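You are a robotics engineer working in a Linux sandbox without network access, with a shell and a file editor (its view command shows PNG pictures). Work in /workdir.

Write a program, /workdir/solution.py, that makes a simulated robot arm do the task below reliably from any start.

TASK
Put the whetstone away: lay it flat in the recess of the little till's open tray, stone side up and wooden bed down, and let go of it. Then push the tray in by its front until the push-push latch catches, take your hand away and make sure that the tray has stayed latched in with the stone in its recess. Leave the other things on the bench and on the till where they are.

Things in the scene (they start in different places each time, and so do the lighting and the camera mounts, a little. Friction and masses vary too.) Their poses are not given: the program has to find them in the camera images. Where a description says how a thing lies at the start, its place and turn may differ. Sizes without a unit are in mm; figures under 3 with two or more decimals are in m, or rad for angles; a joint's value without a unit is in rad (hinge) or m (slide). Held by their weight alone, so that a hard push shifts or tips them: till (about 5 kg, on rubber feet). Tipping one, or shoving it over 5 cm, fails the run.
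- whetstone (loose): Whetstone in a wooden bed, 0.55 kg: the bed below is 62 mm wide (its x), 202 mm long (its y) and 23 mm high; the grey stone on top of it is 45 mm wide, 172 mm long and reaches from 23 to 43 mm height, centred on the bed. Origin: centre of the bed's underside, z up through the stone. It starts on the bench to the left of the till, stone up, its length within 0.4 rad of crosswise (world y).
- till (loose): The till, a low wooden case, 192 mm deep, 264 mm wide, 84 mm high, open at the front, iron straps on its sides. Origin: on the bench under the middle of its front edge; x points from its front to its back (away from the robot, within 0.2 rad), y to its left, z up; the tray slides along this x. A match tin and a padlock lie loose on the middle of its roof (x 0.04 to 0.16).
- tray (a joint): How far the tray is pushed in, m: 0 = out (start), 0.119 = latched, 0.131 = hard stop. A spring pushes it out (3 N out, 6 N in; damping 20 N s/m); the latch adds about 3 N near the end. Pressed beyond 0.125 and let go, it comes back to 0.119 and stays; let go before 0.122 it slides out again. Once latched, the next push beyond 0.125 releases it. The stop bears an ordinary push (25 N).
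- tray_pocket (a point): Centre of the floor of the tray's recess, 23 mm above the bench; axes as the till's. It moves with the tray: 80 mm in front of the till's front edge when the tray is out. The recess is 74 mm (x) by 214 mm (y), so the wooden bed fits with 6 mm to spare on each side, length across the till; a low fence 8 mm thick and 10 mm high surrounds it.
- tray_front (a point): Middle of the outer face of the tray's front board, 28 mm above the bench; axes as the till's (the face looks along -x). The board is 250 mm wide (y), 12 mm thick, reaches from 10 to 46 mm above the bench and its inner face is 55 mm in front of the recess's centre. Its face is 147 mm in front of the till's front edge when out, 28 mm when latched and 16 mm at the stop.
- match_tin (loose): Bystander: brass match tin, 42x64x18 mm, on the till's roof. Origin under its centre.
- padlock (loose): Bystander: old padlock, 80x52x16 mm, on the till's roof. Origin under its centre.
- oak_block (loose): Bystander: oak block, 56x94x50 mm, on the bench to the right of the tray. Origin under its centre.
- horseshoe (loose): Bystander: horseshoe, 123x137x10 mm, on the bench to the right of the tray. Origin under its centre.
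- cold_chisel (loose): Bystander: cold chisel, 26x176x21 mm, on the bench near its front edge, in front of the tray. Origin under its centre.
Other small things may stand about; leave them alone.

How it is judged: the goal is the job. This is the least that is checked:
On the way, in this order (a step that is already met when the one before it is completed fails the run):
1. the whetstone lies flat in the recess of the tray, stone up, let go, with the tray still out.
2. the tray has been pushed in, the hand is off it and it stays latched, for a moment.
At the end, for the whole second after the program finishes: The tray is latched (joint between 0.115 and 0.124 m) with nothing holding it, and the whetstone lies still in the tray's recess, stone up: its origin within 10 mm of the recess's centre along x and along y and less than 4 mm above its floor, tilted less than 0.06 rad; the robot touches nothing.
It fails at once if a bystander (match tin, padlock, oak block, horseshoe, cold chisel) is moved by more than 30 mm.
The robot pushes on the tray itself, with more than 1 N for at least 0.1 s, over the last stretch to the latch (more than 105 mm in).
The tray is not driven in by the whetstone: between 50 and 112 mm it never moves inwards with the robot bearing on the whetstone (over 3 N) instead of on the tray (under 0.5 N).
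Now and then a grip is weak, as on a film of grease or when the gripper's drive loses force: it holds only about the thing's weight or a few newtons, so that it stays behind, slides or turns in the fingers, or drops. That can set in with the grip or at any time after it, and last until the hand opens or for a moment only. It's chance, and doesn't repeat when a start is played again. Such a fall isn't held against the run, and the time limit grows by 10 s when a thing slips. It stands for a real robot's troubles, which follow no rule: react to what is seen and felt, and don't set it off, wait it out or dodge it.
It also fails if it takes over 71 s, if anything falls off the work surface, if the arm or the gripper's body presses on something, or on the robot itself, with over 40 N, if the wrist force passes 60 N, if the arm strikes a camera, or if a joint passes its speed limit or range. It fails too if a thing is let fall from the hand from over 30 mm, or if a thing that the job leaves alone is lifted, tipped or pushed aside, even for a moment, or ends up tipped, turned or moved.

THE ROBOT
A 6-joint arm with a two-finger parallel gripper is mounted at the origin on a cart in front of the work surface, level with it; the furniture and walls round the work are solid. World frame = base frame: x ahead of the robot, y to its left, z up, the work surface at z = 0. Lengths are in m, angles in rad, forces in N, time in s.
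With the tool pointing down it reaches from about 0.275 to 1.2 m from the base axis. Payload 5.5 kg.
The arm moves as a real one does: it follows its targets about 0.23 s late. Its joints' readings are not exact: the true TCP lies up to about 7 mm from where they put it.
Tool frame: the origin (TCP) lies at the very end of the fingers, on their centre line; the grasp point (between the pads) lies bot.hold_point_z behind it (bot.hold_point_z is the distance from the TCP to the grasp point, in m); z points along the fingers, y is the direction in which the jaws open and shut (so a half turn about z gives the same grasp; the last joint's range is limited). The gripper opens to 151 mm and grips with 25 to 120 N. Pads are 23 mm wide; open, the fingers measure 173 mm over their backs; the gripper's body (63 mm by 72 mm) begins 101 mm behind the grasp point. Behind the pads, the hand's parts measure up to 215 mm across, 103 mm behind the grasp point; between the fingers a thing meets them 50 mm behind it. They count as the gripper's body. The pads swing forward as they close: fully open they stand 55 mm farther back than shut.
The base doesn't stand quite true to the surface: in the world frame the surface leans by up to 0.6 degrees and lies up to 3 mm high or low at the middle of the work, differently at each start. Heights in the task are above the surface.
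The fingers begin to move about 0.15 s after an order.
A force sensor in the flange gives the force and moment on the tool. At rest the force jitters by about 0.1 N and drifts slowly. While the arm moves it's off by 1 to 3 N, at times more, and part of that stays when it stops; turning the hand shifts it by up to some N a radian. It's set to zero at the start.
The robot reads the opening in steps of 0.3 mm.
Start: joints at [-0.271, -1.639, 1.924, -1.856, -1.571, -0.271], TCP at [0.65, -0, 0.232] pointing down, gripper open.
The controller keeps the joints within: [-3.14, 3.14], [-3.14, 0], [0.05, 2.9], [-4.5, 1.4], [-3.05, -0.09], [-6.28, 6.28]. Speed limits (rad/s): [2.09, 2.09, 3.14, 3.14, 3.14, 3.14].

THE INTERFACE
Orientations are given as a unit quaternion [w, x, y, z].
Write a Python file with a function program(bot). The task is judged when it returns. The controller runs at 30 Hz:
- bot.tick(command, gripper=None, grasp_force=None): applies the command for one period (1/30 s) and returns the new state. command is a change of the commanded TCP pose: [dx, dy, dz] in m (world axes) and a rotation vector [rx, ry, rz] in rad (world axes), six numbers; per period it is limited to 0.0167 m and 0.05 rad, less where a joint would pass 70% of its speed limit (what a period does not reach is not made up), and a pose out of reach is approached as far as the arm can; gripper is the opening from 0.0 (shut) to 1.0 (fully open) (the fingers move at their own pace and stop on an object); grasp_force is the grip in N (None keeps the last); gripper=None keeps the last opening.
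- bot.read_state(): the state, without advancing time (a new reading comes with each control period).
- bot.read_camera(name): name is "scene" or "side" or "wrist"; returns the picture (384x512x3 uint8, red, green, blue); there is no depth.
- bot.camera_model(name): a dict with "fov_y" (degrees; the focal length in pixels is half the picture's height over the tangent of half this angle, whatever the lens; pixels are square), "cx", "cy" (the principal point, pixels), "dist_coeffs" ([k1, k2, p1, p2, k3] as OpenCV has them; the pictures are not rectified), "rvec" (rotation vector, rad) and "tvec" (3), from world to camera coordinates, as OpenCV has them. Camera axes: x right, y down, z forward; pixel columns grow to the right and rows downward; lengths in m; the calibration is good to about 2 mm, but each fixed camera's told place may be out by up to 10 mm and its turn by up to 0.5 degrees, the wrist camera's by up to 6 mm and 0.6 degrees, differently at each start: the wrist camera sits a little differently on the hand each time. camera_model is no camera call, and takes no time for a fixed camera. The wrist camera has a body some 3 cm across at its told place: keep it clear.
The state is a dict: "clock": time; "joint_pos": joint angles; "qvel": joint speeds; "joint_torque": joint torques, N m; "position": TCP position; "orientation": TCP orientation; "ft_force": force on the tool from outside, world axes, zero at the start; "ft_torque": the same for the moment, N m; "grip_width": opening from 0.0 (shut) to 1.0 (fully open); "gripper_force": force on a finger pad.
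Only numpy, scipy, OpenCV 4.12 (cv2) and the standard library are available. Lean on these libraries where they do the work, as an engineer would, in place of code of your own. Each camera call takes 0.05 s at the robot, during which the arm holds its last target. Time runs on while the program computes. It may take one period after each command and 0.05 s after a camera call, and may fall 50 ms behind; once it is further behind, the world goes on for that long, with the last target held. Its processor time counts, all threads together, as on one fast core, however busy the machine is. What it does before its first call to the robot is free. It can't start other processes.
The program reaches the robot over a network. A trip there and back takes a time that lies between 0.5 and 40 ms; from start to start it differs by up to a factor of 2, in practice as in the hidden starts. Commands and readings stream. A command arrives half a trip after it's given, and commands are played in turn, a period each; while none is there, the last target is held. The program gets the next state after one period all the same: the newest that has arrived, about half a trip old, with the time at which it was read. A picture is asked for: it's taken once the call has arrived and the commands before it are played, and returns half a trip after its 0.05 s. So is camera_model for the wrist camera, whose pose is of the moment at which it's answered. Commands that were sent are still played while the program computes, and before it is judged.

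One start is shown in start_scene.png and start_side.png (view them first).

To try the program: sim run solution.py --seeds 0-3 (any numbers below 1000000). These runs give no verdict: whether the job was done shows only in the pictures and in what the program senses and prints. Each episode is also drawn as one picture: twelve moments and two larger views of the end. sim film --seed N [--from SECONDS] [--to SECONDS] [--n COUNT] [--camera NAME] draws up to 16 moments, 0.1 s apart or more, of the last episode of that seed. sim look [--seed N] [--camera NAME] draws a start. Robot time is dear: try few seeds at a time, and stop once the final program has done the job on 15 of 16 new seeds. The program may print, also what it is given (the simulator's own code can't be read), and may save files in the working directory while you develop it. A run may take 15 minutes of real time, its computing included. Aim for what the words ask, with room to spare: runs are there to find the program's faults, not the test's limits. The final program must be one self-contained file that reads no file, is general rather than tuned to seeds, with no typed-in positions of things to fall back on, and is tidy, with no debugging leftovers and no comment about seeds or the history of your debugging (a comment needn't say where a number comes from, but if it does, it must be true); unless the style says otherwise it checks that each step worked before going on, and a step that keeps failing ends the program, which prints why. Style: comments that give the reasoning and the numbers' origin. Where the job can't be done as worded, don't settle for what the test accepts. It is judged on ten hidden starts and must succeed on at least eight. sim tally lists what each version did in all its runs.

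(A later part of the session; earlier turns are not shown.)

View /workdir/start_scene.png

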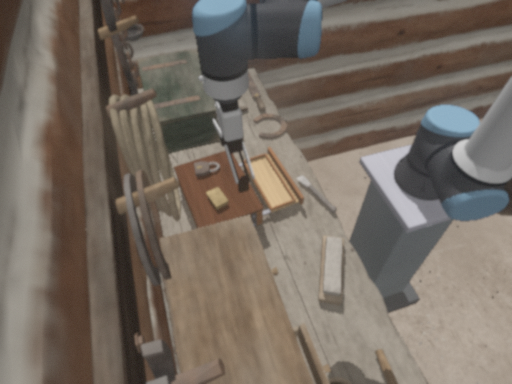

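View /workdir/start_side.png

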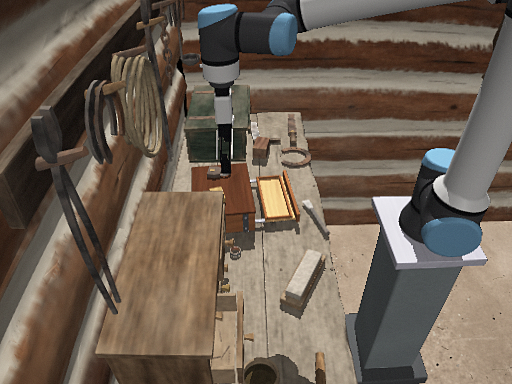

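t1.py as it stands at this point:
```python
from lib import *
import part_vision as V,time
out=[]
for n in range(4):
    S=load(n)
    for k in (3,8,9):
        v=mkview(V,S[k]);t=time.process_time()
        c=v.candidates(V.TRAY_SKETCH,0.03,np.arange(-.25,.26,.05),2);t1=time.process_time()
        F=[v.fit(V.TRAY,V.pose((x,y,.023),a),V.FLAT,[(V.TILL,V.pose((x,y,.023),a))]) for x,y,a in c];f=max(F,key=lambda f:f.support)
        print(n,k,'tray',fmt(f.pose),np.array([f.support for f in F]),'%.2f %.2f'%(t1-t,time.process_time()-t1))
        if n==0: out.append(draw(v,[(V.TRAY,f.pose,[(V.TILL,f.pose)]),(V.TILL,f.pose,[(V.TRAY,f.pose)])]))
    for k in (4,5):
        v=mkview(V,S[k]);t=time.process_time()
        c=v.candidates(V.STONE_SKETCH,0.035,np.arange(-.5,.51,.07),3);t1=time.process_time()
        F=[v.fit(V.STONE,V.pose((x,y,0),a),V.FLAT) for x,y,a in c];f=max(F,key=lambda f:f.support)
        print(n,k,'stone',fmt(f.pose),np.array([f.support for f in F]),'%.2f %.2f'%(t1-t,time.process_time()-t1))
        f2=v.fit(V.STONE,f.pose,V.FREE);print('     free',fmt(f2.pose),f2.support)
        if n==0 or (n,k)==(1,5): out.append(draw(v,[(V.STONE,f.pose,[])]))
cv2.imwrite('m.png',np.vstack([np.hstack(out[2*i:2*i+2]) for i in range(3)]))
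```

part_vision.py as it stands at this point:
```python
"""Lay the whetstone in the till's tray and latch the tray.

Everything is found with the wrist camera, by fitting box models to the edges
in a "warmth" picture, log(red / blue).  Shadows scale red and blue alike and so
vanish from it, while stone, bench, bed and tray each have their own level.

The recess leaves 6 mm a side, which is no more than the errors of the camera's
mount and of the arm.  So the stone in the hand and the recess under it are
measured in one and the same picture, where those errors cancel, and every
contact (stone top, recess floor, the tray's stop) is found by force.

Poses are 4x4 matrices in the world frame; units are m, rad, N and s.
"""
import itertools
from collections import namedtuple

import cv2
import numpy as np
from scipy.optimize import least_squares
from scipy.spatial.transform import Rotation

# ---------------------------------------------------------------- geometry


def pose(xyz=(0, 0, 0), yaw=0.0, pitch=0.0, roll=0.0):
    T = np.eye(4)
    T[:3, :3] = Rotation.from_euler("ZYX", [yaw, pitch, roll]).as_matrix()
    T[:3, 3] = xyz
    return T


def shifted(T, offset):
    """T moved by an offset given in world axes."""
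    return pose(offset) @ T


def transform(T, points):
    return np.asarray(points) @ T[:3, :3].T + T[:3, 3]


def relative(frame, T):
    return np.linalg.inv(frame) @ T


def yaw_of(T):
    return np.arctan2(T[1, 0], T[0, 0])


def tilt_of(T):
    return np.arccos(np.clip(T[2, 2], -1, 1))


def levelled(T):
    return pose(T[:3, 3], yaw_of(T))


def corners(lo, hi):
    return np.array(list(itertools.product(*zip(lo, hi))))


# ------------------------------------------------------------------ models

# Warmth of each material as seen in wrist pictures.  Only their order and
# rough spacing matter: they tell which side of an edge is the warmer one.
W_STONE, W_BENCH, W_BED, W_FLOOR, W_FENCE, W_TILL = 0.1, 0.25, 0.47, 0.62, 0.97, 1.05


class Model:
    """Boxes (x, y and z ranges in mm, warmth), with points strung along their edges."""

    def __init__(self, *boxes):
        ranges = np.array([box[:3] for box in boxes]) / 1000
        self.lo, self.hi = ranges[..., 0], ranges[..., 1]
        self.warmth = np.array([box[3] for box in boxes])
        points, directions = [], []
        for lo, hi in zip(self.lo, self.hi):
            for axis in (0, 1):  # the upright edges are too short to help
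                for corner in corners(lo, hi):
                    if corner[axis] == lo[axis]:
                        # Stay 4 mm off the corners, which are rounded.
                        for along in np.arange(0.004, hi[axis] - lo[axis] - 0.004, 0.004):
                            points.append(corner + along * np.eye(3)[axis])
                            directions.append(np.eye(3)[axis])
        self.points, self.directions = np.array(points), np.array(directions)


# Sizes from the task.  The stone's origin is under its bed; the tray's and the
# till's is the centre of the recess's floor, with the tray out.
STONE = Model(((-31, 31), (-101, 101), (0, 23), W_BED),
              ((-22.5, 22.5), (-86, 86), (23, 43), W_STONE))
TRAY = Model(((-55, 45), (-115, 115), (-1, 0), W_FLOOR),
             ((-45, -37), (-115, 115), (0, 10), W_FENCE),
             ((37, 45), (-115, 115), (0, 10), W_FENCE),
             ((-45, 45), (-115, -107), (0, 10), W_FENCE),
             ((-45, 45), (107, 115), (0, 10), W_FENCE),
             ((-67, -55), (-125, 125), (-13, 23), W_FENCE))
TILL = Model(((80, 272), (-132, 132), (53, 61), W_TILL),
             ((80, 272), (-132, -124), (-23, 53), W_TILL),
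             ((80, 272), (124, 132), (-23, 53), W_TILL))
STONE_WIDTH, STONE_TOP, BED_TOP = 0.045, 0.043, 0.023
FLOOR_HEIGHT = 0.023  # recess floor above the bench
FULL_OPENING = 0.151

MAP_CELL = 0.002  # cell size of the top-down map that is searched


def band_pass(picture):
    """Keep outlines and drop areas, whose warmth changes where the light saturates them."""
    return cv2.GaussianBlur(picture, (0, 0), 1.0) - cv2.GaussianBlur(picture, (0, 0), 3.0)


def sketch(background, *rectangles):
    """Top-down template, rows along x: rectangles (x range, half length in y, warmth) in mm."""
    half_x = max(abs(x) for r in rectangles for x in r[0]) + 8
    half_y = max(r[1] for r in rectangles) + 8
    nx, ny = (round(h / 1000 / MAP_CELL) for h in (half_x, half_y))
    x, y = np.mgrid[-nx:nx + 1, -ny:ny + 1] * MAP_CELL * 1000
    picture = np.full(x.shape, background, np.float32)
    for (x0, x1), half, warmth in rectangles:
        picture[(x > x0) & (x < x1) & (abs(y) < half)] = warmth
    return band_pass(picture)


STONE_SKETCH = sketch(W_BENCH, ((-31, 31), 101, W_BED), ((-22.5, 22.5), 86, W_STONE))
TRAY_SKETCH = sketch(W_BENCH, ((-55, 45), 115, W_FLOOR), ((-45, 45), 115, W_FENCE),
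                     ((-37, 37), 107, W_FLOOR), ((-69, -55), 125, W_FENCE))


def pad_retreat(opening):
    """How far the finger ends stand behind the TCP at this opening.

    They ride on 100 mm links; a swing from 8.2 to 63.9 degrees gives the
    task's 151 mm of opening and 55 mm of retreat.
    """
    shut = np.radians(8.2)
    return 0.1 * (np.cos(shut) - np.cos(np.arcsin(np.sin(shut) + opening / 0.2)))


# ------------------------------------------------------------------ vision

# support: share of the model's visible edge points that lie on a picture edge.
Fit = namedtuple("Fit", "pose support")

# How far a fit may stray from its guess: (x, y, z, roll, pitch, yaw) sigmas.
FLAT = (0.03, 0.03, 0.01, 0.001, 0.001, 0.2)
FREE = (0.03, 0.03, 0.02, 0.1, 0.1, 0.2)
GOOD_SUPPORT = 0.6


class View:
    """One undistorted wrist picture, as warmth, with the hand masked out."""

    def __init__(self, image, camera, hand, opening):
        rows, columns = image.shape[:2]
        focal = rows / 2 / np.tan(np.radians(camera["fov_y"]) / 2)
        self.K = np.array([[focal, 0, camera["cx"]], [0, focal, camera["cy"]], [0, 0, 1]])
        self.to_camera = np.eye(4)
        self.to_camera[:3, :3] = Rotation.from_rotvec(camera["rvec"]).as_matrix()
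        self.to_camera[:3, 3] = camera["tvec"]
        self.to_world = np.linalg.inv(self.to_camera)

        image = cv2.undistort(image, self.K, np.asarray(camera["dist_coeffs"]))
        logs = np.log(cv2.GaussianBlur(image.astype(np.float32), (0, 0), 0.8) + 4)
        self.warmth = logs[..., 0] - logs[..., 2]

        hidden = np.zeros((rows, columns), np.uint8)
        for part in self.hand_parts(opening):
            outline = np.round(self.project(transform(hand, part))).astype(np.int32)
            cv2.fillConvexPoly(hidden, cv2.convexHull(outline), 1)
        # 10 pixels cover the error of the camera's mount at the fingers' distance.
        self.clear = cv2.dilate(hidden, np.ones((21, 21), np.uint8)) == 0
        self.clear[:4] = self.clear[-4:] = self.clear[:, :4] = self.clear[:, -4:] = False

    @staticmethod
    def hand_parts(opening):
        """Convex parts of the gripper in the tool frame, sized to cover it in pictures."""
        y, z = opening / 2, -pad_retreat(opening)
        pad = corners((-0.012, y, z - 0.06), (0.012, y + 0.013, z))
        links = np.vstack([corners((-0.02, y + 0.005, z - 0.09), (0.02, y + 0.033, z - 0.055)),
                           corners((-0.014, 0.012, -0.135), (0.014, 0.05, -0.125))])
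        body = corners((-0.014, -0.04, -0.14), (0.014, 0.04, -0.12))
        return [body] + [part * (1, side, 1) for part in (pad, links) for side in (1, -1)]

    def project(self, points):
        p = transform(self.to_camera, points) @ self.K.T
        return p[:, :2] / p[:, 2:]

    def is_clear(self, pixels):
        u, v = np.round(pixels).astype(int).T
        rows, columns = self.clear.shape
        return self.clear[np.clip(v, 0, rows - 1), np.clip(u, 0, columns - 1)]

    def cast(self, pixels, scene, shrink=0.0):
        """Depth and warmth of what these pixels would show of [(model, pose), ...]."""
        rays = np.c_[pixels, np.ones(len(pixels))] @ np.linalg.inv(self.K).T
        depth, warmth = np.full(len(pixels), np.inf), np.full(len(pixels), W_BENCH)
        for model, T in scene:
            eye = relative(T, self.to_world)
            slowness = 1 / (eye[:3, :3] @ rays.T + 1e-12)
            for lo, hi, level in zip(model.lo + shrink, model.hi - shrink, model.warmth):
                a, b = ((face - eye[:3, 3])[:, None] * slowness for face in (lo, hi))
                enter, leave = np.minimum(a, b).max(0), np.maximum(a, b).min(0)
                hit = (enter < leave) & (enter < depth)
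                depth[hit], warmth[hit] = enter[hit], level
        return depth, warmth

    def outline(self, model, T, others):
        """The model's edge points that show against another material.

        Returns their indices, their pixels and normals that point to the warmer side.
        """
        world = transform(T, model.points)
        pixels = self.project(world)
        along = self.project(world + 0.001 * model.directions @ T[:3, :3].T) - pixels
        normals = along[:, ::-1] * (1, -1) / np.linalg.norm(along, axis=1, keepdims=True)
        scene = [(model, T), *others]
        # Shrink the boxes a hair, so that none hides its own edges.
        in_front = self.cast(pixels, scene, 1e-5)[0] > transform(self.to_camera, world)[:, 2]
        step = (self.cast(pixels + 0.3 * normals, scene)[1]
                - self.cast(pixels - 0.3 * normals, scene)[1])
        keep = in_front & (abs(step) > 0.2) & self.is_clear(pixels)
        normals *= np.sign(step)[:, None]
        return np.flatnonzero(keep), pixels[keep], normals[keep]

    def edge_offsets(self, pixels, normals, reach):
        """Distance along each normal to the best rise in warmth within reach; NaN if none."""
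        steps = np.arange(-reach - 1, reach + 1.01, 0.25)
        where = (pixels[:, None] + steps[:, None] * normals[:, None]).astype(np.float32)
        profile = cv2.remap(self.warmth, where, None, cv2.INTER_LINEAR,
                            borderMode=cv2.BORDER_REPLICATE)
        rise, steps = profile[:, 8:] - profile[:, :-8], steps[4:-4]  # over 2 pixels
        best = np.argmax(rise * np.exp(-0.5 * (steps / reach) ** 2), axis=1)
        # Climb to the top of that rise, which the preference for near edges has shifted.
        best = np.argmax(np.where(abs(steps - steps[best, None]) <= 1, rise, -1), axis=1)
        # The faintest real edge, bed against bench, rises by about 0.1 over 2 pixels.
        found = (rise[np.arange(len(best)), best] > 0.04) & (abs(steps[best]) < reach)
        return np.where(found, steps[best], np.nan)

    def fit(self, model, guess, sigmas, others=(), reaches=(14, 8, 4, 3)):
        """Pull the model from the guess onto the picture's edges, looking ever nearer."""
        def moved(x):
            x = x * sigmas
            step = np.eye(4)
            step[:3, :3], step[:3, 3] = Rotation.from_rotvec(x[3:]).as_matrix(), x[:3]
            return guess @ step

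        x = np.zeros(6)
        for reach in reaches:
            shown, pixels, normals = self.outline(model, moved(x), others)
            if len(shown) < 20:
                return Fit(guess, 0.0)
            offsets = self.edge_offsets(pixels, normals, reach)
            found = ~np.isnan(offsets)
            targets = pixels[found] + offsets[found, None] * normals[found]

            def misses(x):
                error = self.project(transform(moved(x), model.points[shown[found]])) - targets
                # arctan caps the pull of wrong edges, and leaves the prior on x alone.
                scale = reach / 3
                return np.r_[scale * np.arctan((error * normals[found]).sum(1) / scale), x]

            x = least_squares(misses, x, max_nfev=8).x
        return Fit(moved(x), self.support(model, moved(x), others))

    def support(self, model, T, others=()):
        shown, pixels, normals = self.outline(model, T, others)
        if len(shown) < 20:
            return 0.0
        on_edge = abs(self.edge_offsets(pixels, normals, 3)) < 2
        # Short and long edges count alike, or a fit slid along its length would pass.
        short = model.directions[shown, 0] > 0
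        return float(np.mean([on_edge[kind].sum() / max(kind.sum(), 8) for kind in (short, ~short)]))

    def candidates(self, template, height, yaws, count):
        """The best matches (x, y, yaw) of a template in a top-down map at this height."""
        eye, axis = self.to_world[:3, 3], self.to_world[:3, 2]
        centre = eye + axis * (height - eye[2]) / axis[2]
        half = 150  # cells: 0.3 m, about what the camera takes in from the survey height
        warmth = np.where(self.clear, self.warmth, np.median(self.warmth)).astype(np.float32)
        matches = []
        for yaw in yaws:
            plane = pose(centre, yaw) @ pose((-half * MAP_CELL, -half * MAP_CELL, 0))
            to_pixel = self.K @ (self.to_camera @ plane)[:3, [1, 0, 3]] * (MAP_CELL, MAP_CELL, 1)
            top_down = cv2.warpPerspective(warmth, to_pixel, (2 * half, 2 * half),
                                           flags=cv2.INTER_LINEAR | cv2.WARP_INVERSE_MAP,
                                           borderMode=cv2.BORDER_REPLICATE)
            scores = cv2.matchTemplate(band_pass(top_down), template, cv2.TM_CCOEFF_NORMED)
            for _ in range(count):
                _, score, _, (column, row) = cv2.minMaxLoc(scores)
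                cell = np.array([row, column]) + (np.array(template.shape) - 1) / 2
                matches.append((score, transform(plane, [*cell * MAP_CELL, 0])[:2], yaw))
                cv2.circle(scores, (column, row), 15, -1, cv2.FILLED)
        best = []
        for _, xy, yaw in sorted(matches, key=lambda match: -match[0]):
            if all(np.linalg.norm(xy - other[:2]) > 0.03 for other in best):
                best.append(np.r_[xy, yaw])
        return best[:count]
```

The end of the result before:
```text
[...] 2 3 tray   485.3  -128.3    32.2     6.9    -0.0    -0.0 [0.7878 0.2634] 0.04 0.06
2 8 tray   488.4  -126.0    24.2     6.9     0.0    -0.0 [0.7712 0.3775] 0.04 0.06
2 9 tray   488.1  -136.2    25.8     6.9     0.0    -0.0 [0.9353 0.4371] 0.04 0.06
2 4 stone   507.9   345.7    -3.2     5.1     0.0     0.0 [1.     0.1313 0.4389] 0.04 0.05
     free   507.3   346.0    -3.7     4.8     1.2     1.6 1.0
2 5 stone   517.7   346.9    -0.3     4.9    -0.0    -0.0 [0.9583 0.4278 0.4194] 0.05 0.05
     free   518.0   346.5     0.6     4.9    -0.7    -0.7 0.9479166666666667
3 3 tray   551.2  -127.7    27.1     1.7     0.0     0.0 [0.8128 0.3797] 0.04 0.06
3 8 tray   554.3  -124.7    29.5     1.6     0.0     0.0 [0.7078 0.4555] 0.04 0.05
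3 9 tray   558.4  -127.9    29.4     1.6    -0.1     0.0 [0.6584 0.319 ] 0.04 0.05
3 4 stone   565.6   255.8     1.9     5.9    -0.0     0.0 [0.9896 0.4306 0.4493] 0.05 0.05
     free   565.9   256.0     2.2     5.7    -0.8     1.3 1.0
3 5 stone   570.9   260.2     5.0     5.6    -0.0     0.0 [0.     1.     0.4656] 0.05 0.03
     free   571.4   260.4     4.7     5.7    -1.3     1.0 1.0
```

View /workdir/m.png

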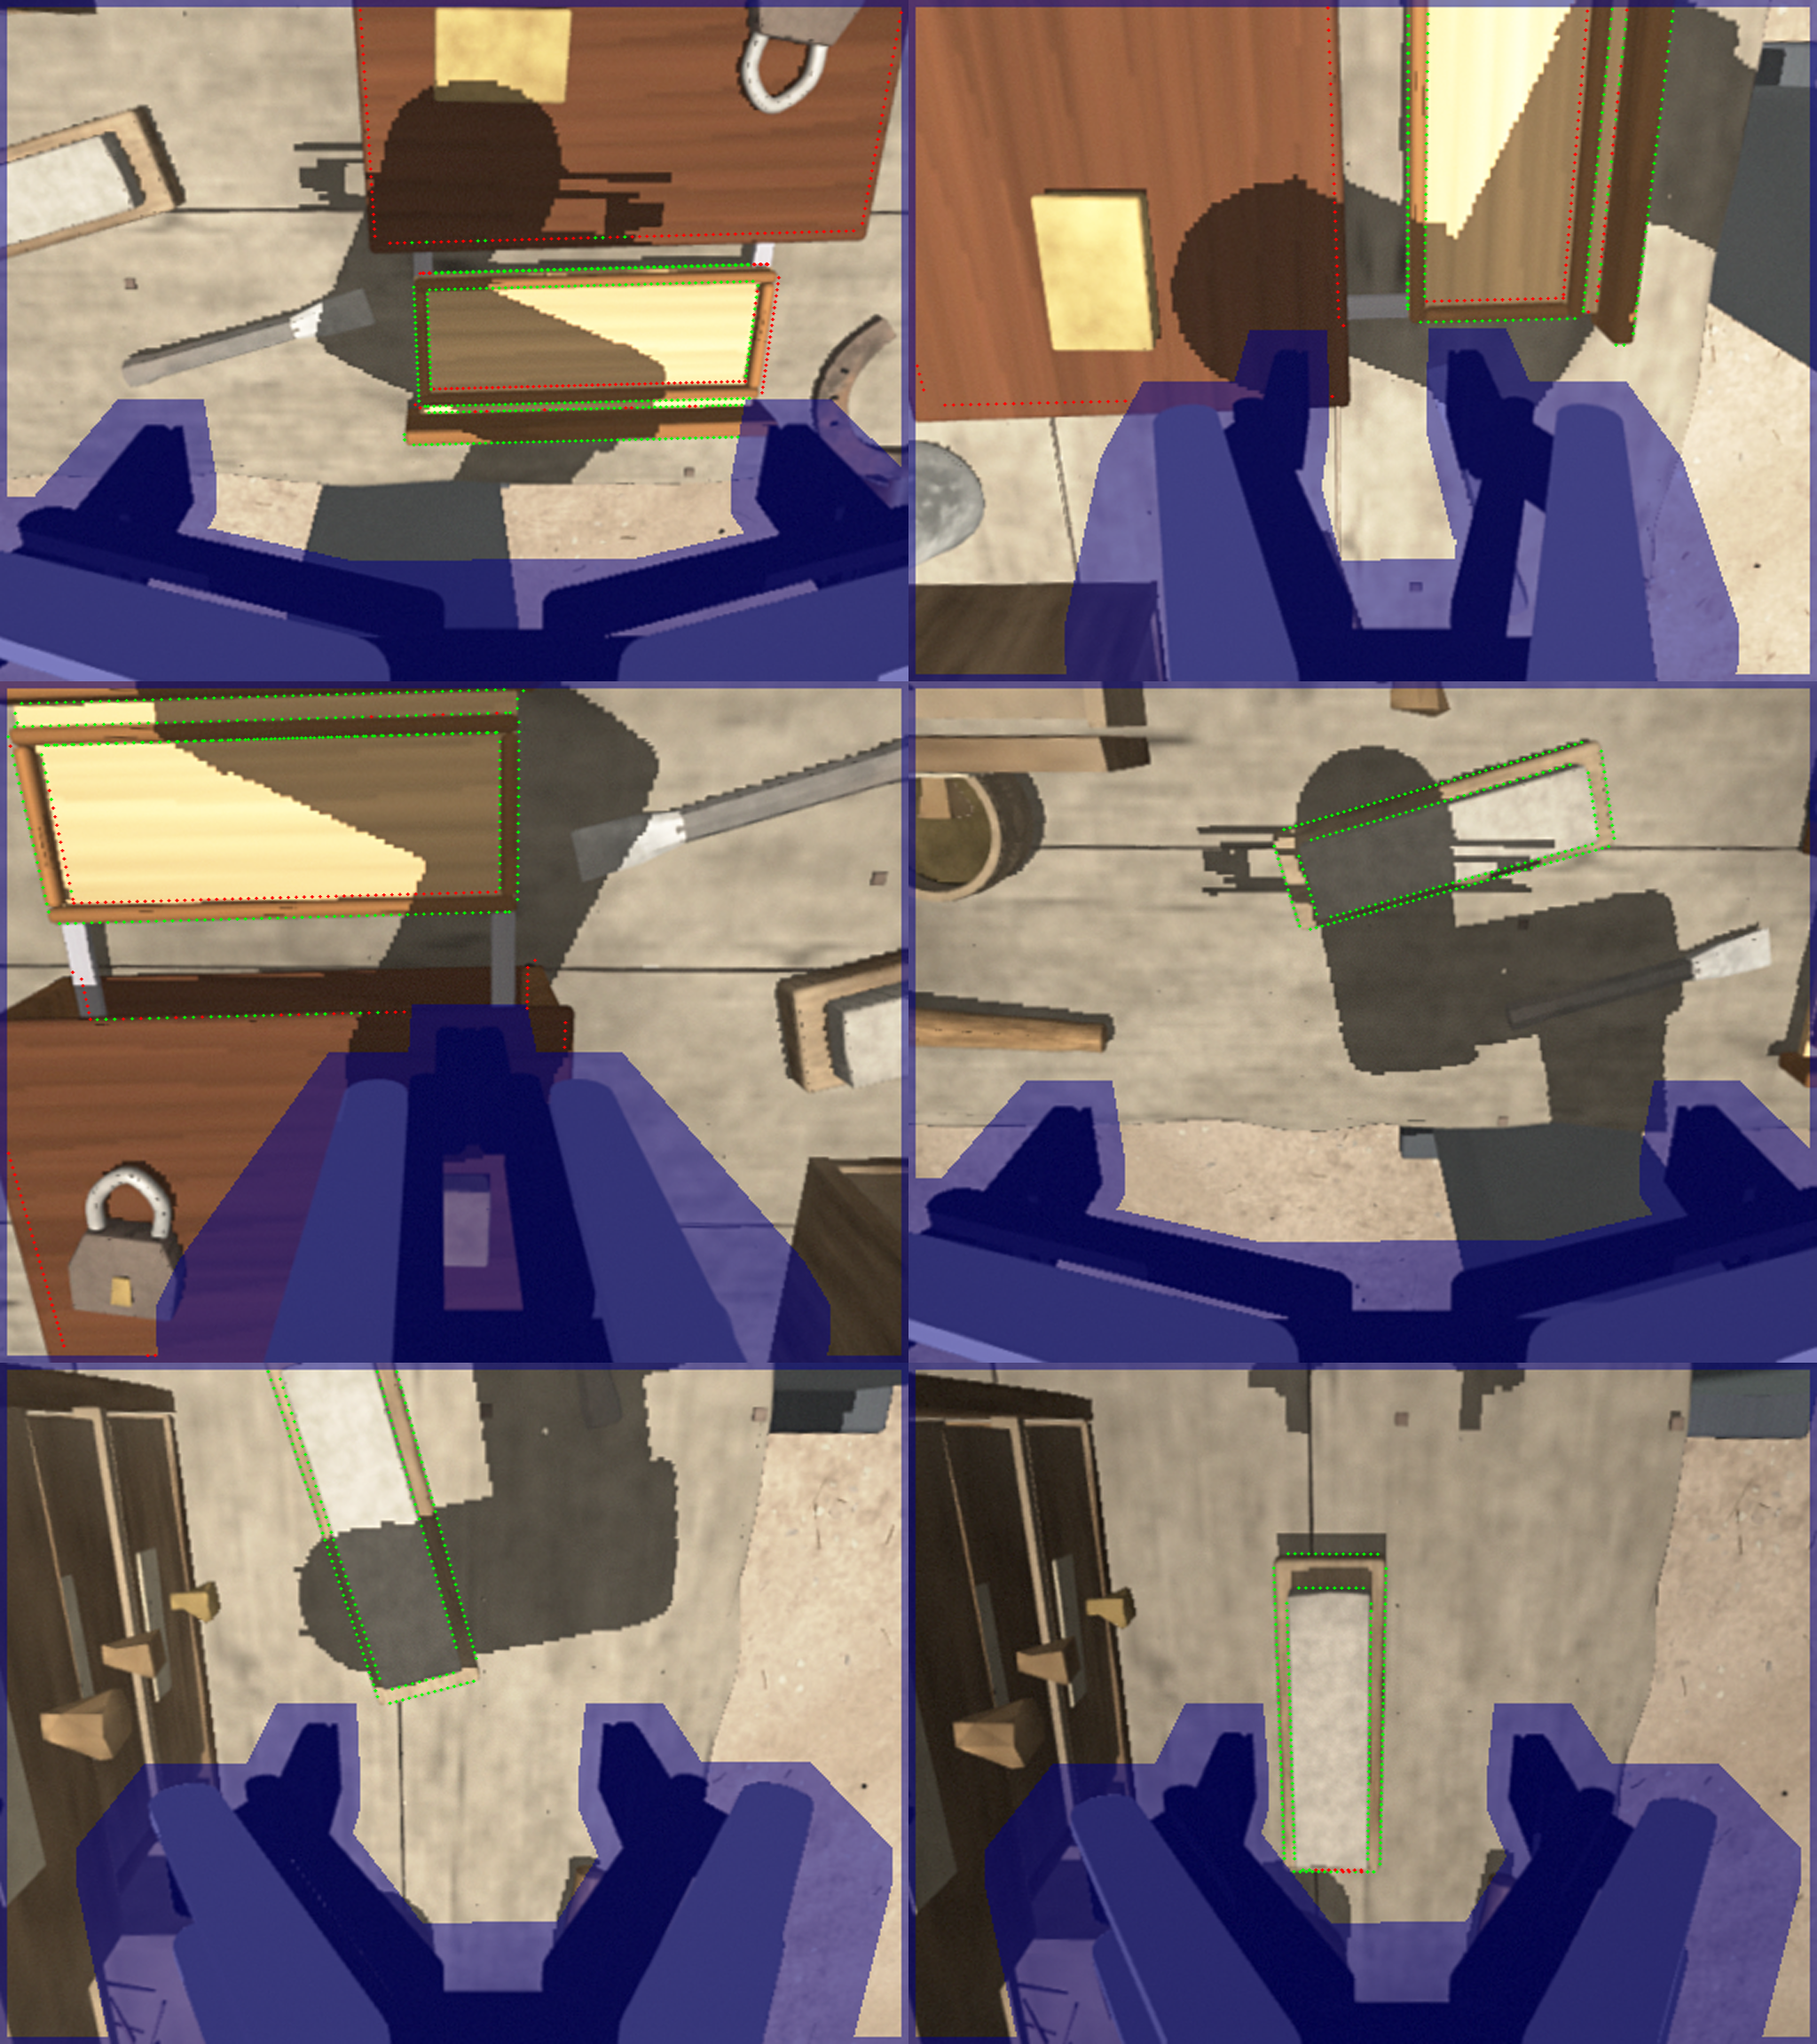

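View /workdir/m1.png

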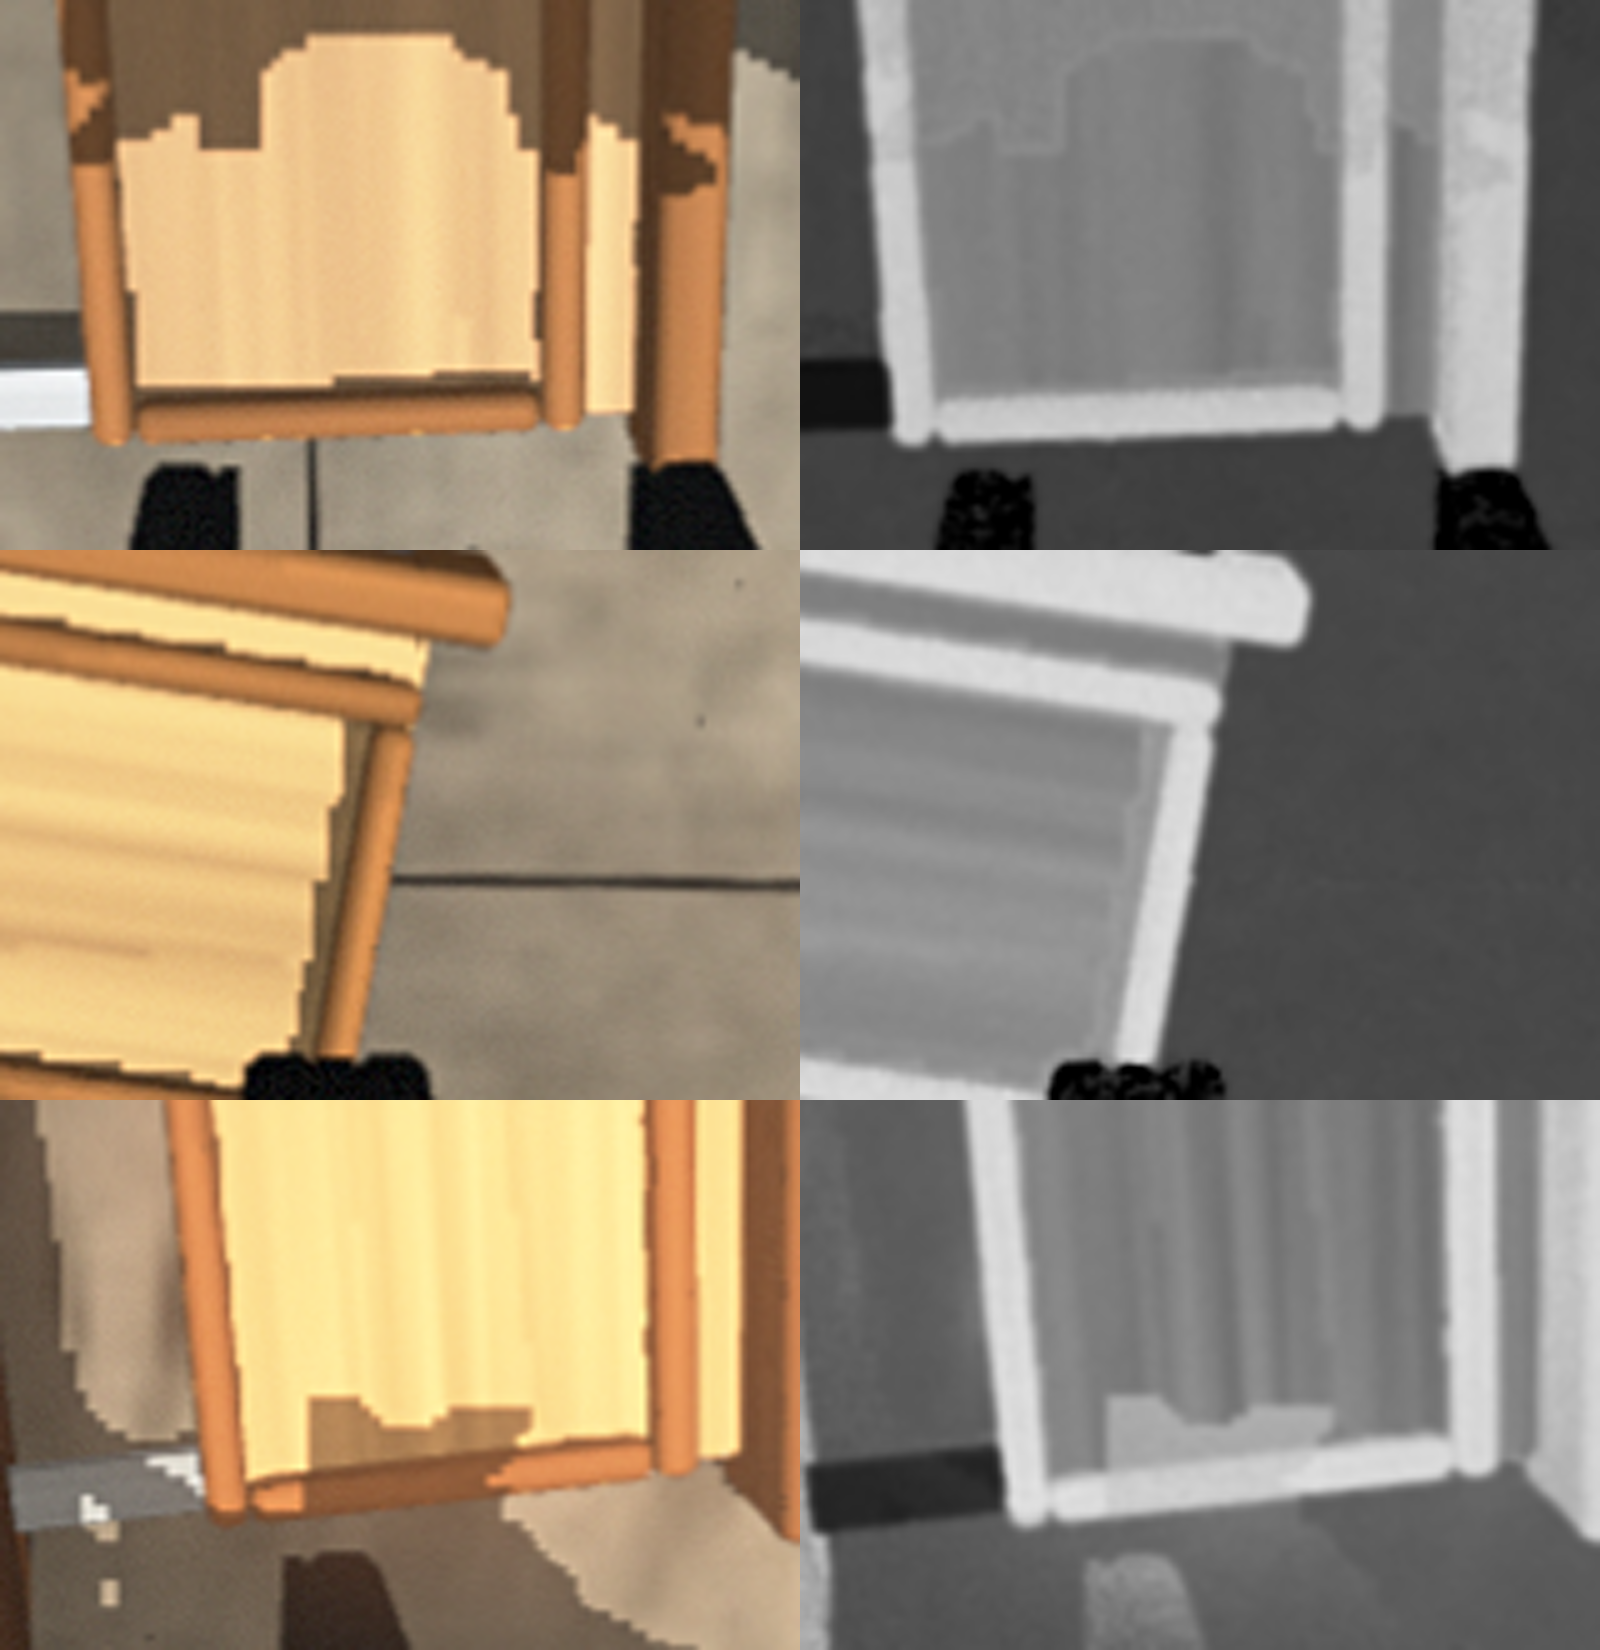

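```bash
cd /workdir; python3 - <<'E'
s=open('part_vision.py').read()
def rep(a,b):
    global s
    assert s.count(a)==1,a
    s=s.replace(a,b)
a=s.index("TRAY = Model");b=s.index("STONE_WIDTH")
s=s[:a]+'''# The fence and the front board are rounded, so in pictures their outlines are
# those of boxes 3 mm lower at top and bottom.
TRAY = Model(((-55, 45), (-114, 114), (-1, 0), W_FLOOR),
             ((-45, -37), (-115, 115), (3, 7), W_FENCE),
             ((37, 45), (-115, 115), (3, 7), W_FENCE),
             ((-45, 45), (-115, -107), (3, 7), W_FENCE),
             ((-45, 45), (107, 115), (3, 7), W_FENCE),
             ((-67, -55), (-125, 125), (-10, 20), W_FENCE))
# Roof, sides and bottom; in pictures the roof overhangs the case by 4 mm.
TILL = Model(((76, 276), (-136, 136), (54, 59), W_TILL),
             ((80, 272), (-132, -122), (-21, 54), W_TILL),
             ((80, 272), (122, 132), (-21, 54), W_TILL),
             ((80, 272), (-132, 132), (-21, -13), W_TILL))
'''+s[b:]
rep('''    """Keep outlines and drop areas, whose warmth changes where the light saturates them."""
    return cv2.GaussianBlur(picture, (0, 0), 1.0) - cv2.GaussianBlur(picture, (0, 0), 3.0)''','''    """Keep only outlines, and cap them, so that the stone's faint ones count in full."""
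    detail = cv2.GaussianBlur(picture, (0, 0), 1.0) - cv2.GaussianBlur(picture, (0, 0), 3.0)
    return np.clip(detail, -0.03, 0.03)''')
rep("cv2.TM_CCOEFF_NORMED","cv2.TM_CCORR")
open('part_vision.py','w').write(s)
E
python3 t1.py
```

View /workdir/m.png

```text
0 3 tray   478.7  -137.1    27.3     1.7     0.0     0.0 [0.9759 0.4157] 0.03 0.06
0 8 tray   477.5  -137.5    24.0     1.4     0.0    -0.0 [1.     0.3615] 0.03 0.05
0 9 tray   477.5  -138.9    26.0     1.5    -0.0     0.0 [0.9939 0.4667] 0.03 0.05
0 4 stone   561.7   233.1    -3.0    15.7    -0.0     0.0 [1.     0.425  0.4278] 0.03 0.05
     free   562.0   233.2    -3.3    15.6    -1.1     0.9 1.0
0 5 stone   564.6   234.7    -4.4    15.6    -0.0     0.0 [1.     0.4333 0.5   ] 0.04 0.05
     free   565.0   233.7    -1.6    15.8    -1.5     1.9 1.0
1 3 tray   535.0  -153.9    26.7    -8.9     0.0     0.0 [1.     0.4706] 0.04 0.06
1 8 tray   536.5  -145.6    25.5    -8.8     0.0     0.0 [0.9762 0.391 ] 0.03 0.05
1 9 tray   543.9  -148.3    24.9    -9.1    -0.1     0.0 [0.9582 0.4291] 0.03 0.05
1 4 stone   538.2   343.6    -2.5     0.0     0.0     0.0 [1.     0.4194 0.4053] 0.04 0.05
     free   538.1   344.1    -3.3    -0.3    -0.1     2.0 1.0
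1 5 stone   541.8   353.4     1.3    -0.3    -0.0     0.0 [0.9688 0.4645 0.4167] 0.03 0.05
     free   542.3   354.0     0.3    -0.2    -0.7     0.8 0.9791666666666667
2 3 tray   485.1  -127.5    33.7     6.9     0.0     0.0 [0.8589 0.4265] 0.03 0.06
2 8 tray   488.7  -128.3    26.9     6.9     0.0     0.0 [0.387  0.9848] 0.03 0.05
2 9 tray   488.1  -136.3    28.7     6.9     0.0    -0.0 [0.9817 0.4817] 0.03 0.05
2 4 stone   507.9   345.7    -3.3     5.1     0.0     0.0 [1.     0.4417 0.4083] 0.03 0.05
     free   507.3   346.0    -3.7     4.7     1.2     1.6 1.0
2 5 stone   517.7   346.9    -0.2     4.9    -0.0    -0.0 [0.9583 0.4333 0.4139] 0.03 0.05
     free   518.0   346.4     0.7     4.9    -0.7    -0.7 0.9583333333333333
3 3 tray   551.7  -127.8    31.6     1.7     0.0     0.0 [0.9941 0.4437] 0.03 0.05
3 8 tray   554.4  -124.2    32.0     1.6     0.0     0.0 [0.4682 0.98  ] 0.03 0.04
3 9 tray   558.6  -128.0    32.7     1.6    -0.1    -0.0 [0.9524 0.4277] 0.03 0.05
3 4 stone   565.6   255.8     1.9     5.9    -0.0     0.0 [0.9896 0.4306 0.4493] 0.03 0.05
     free   565.9   256.0     2.2     5.7    -0.8     1.3 1.0
3 5 stone   570.9   260.2     5.0     5.6    -0.0     0.0 [1.     0.4656 0.4742] 0.03 0.05
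     free   571.4   260.4     4.7     5.7    -1.3     1.0 1.0
```

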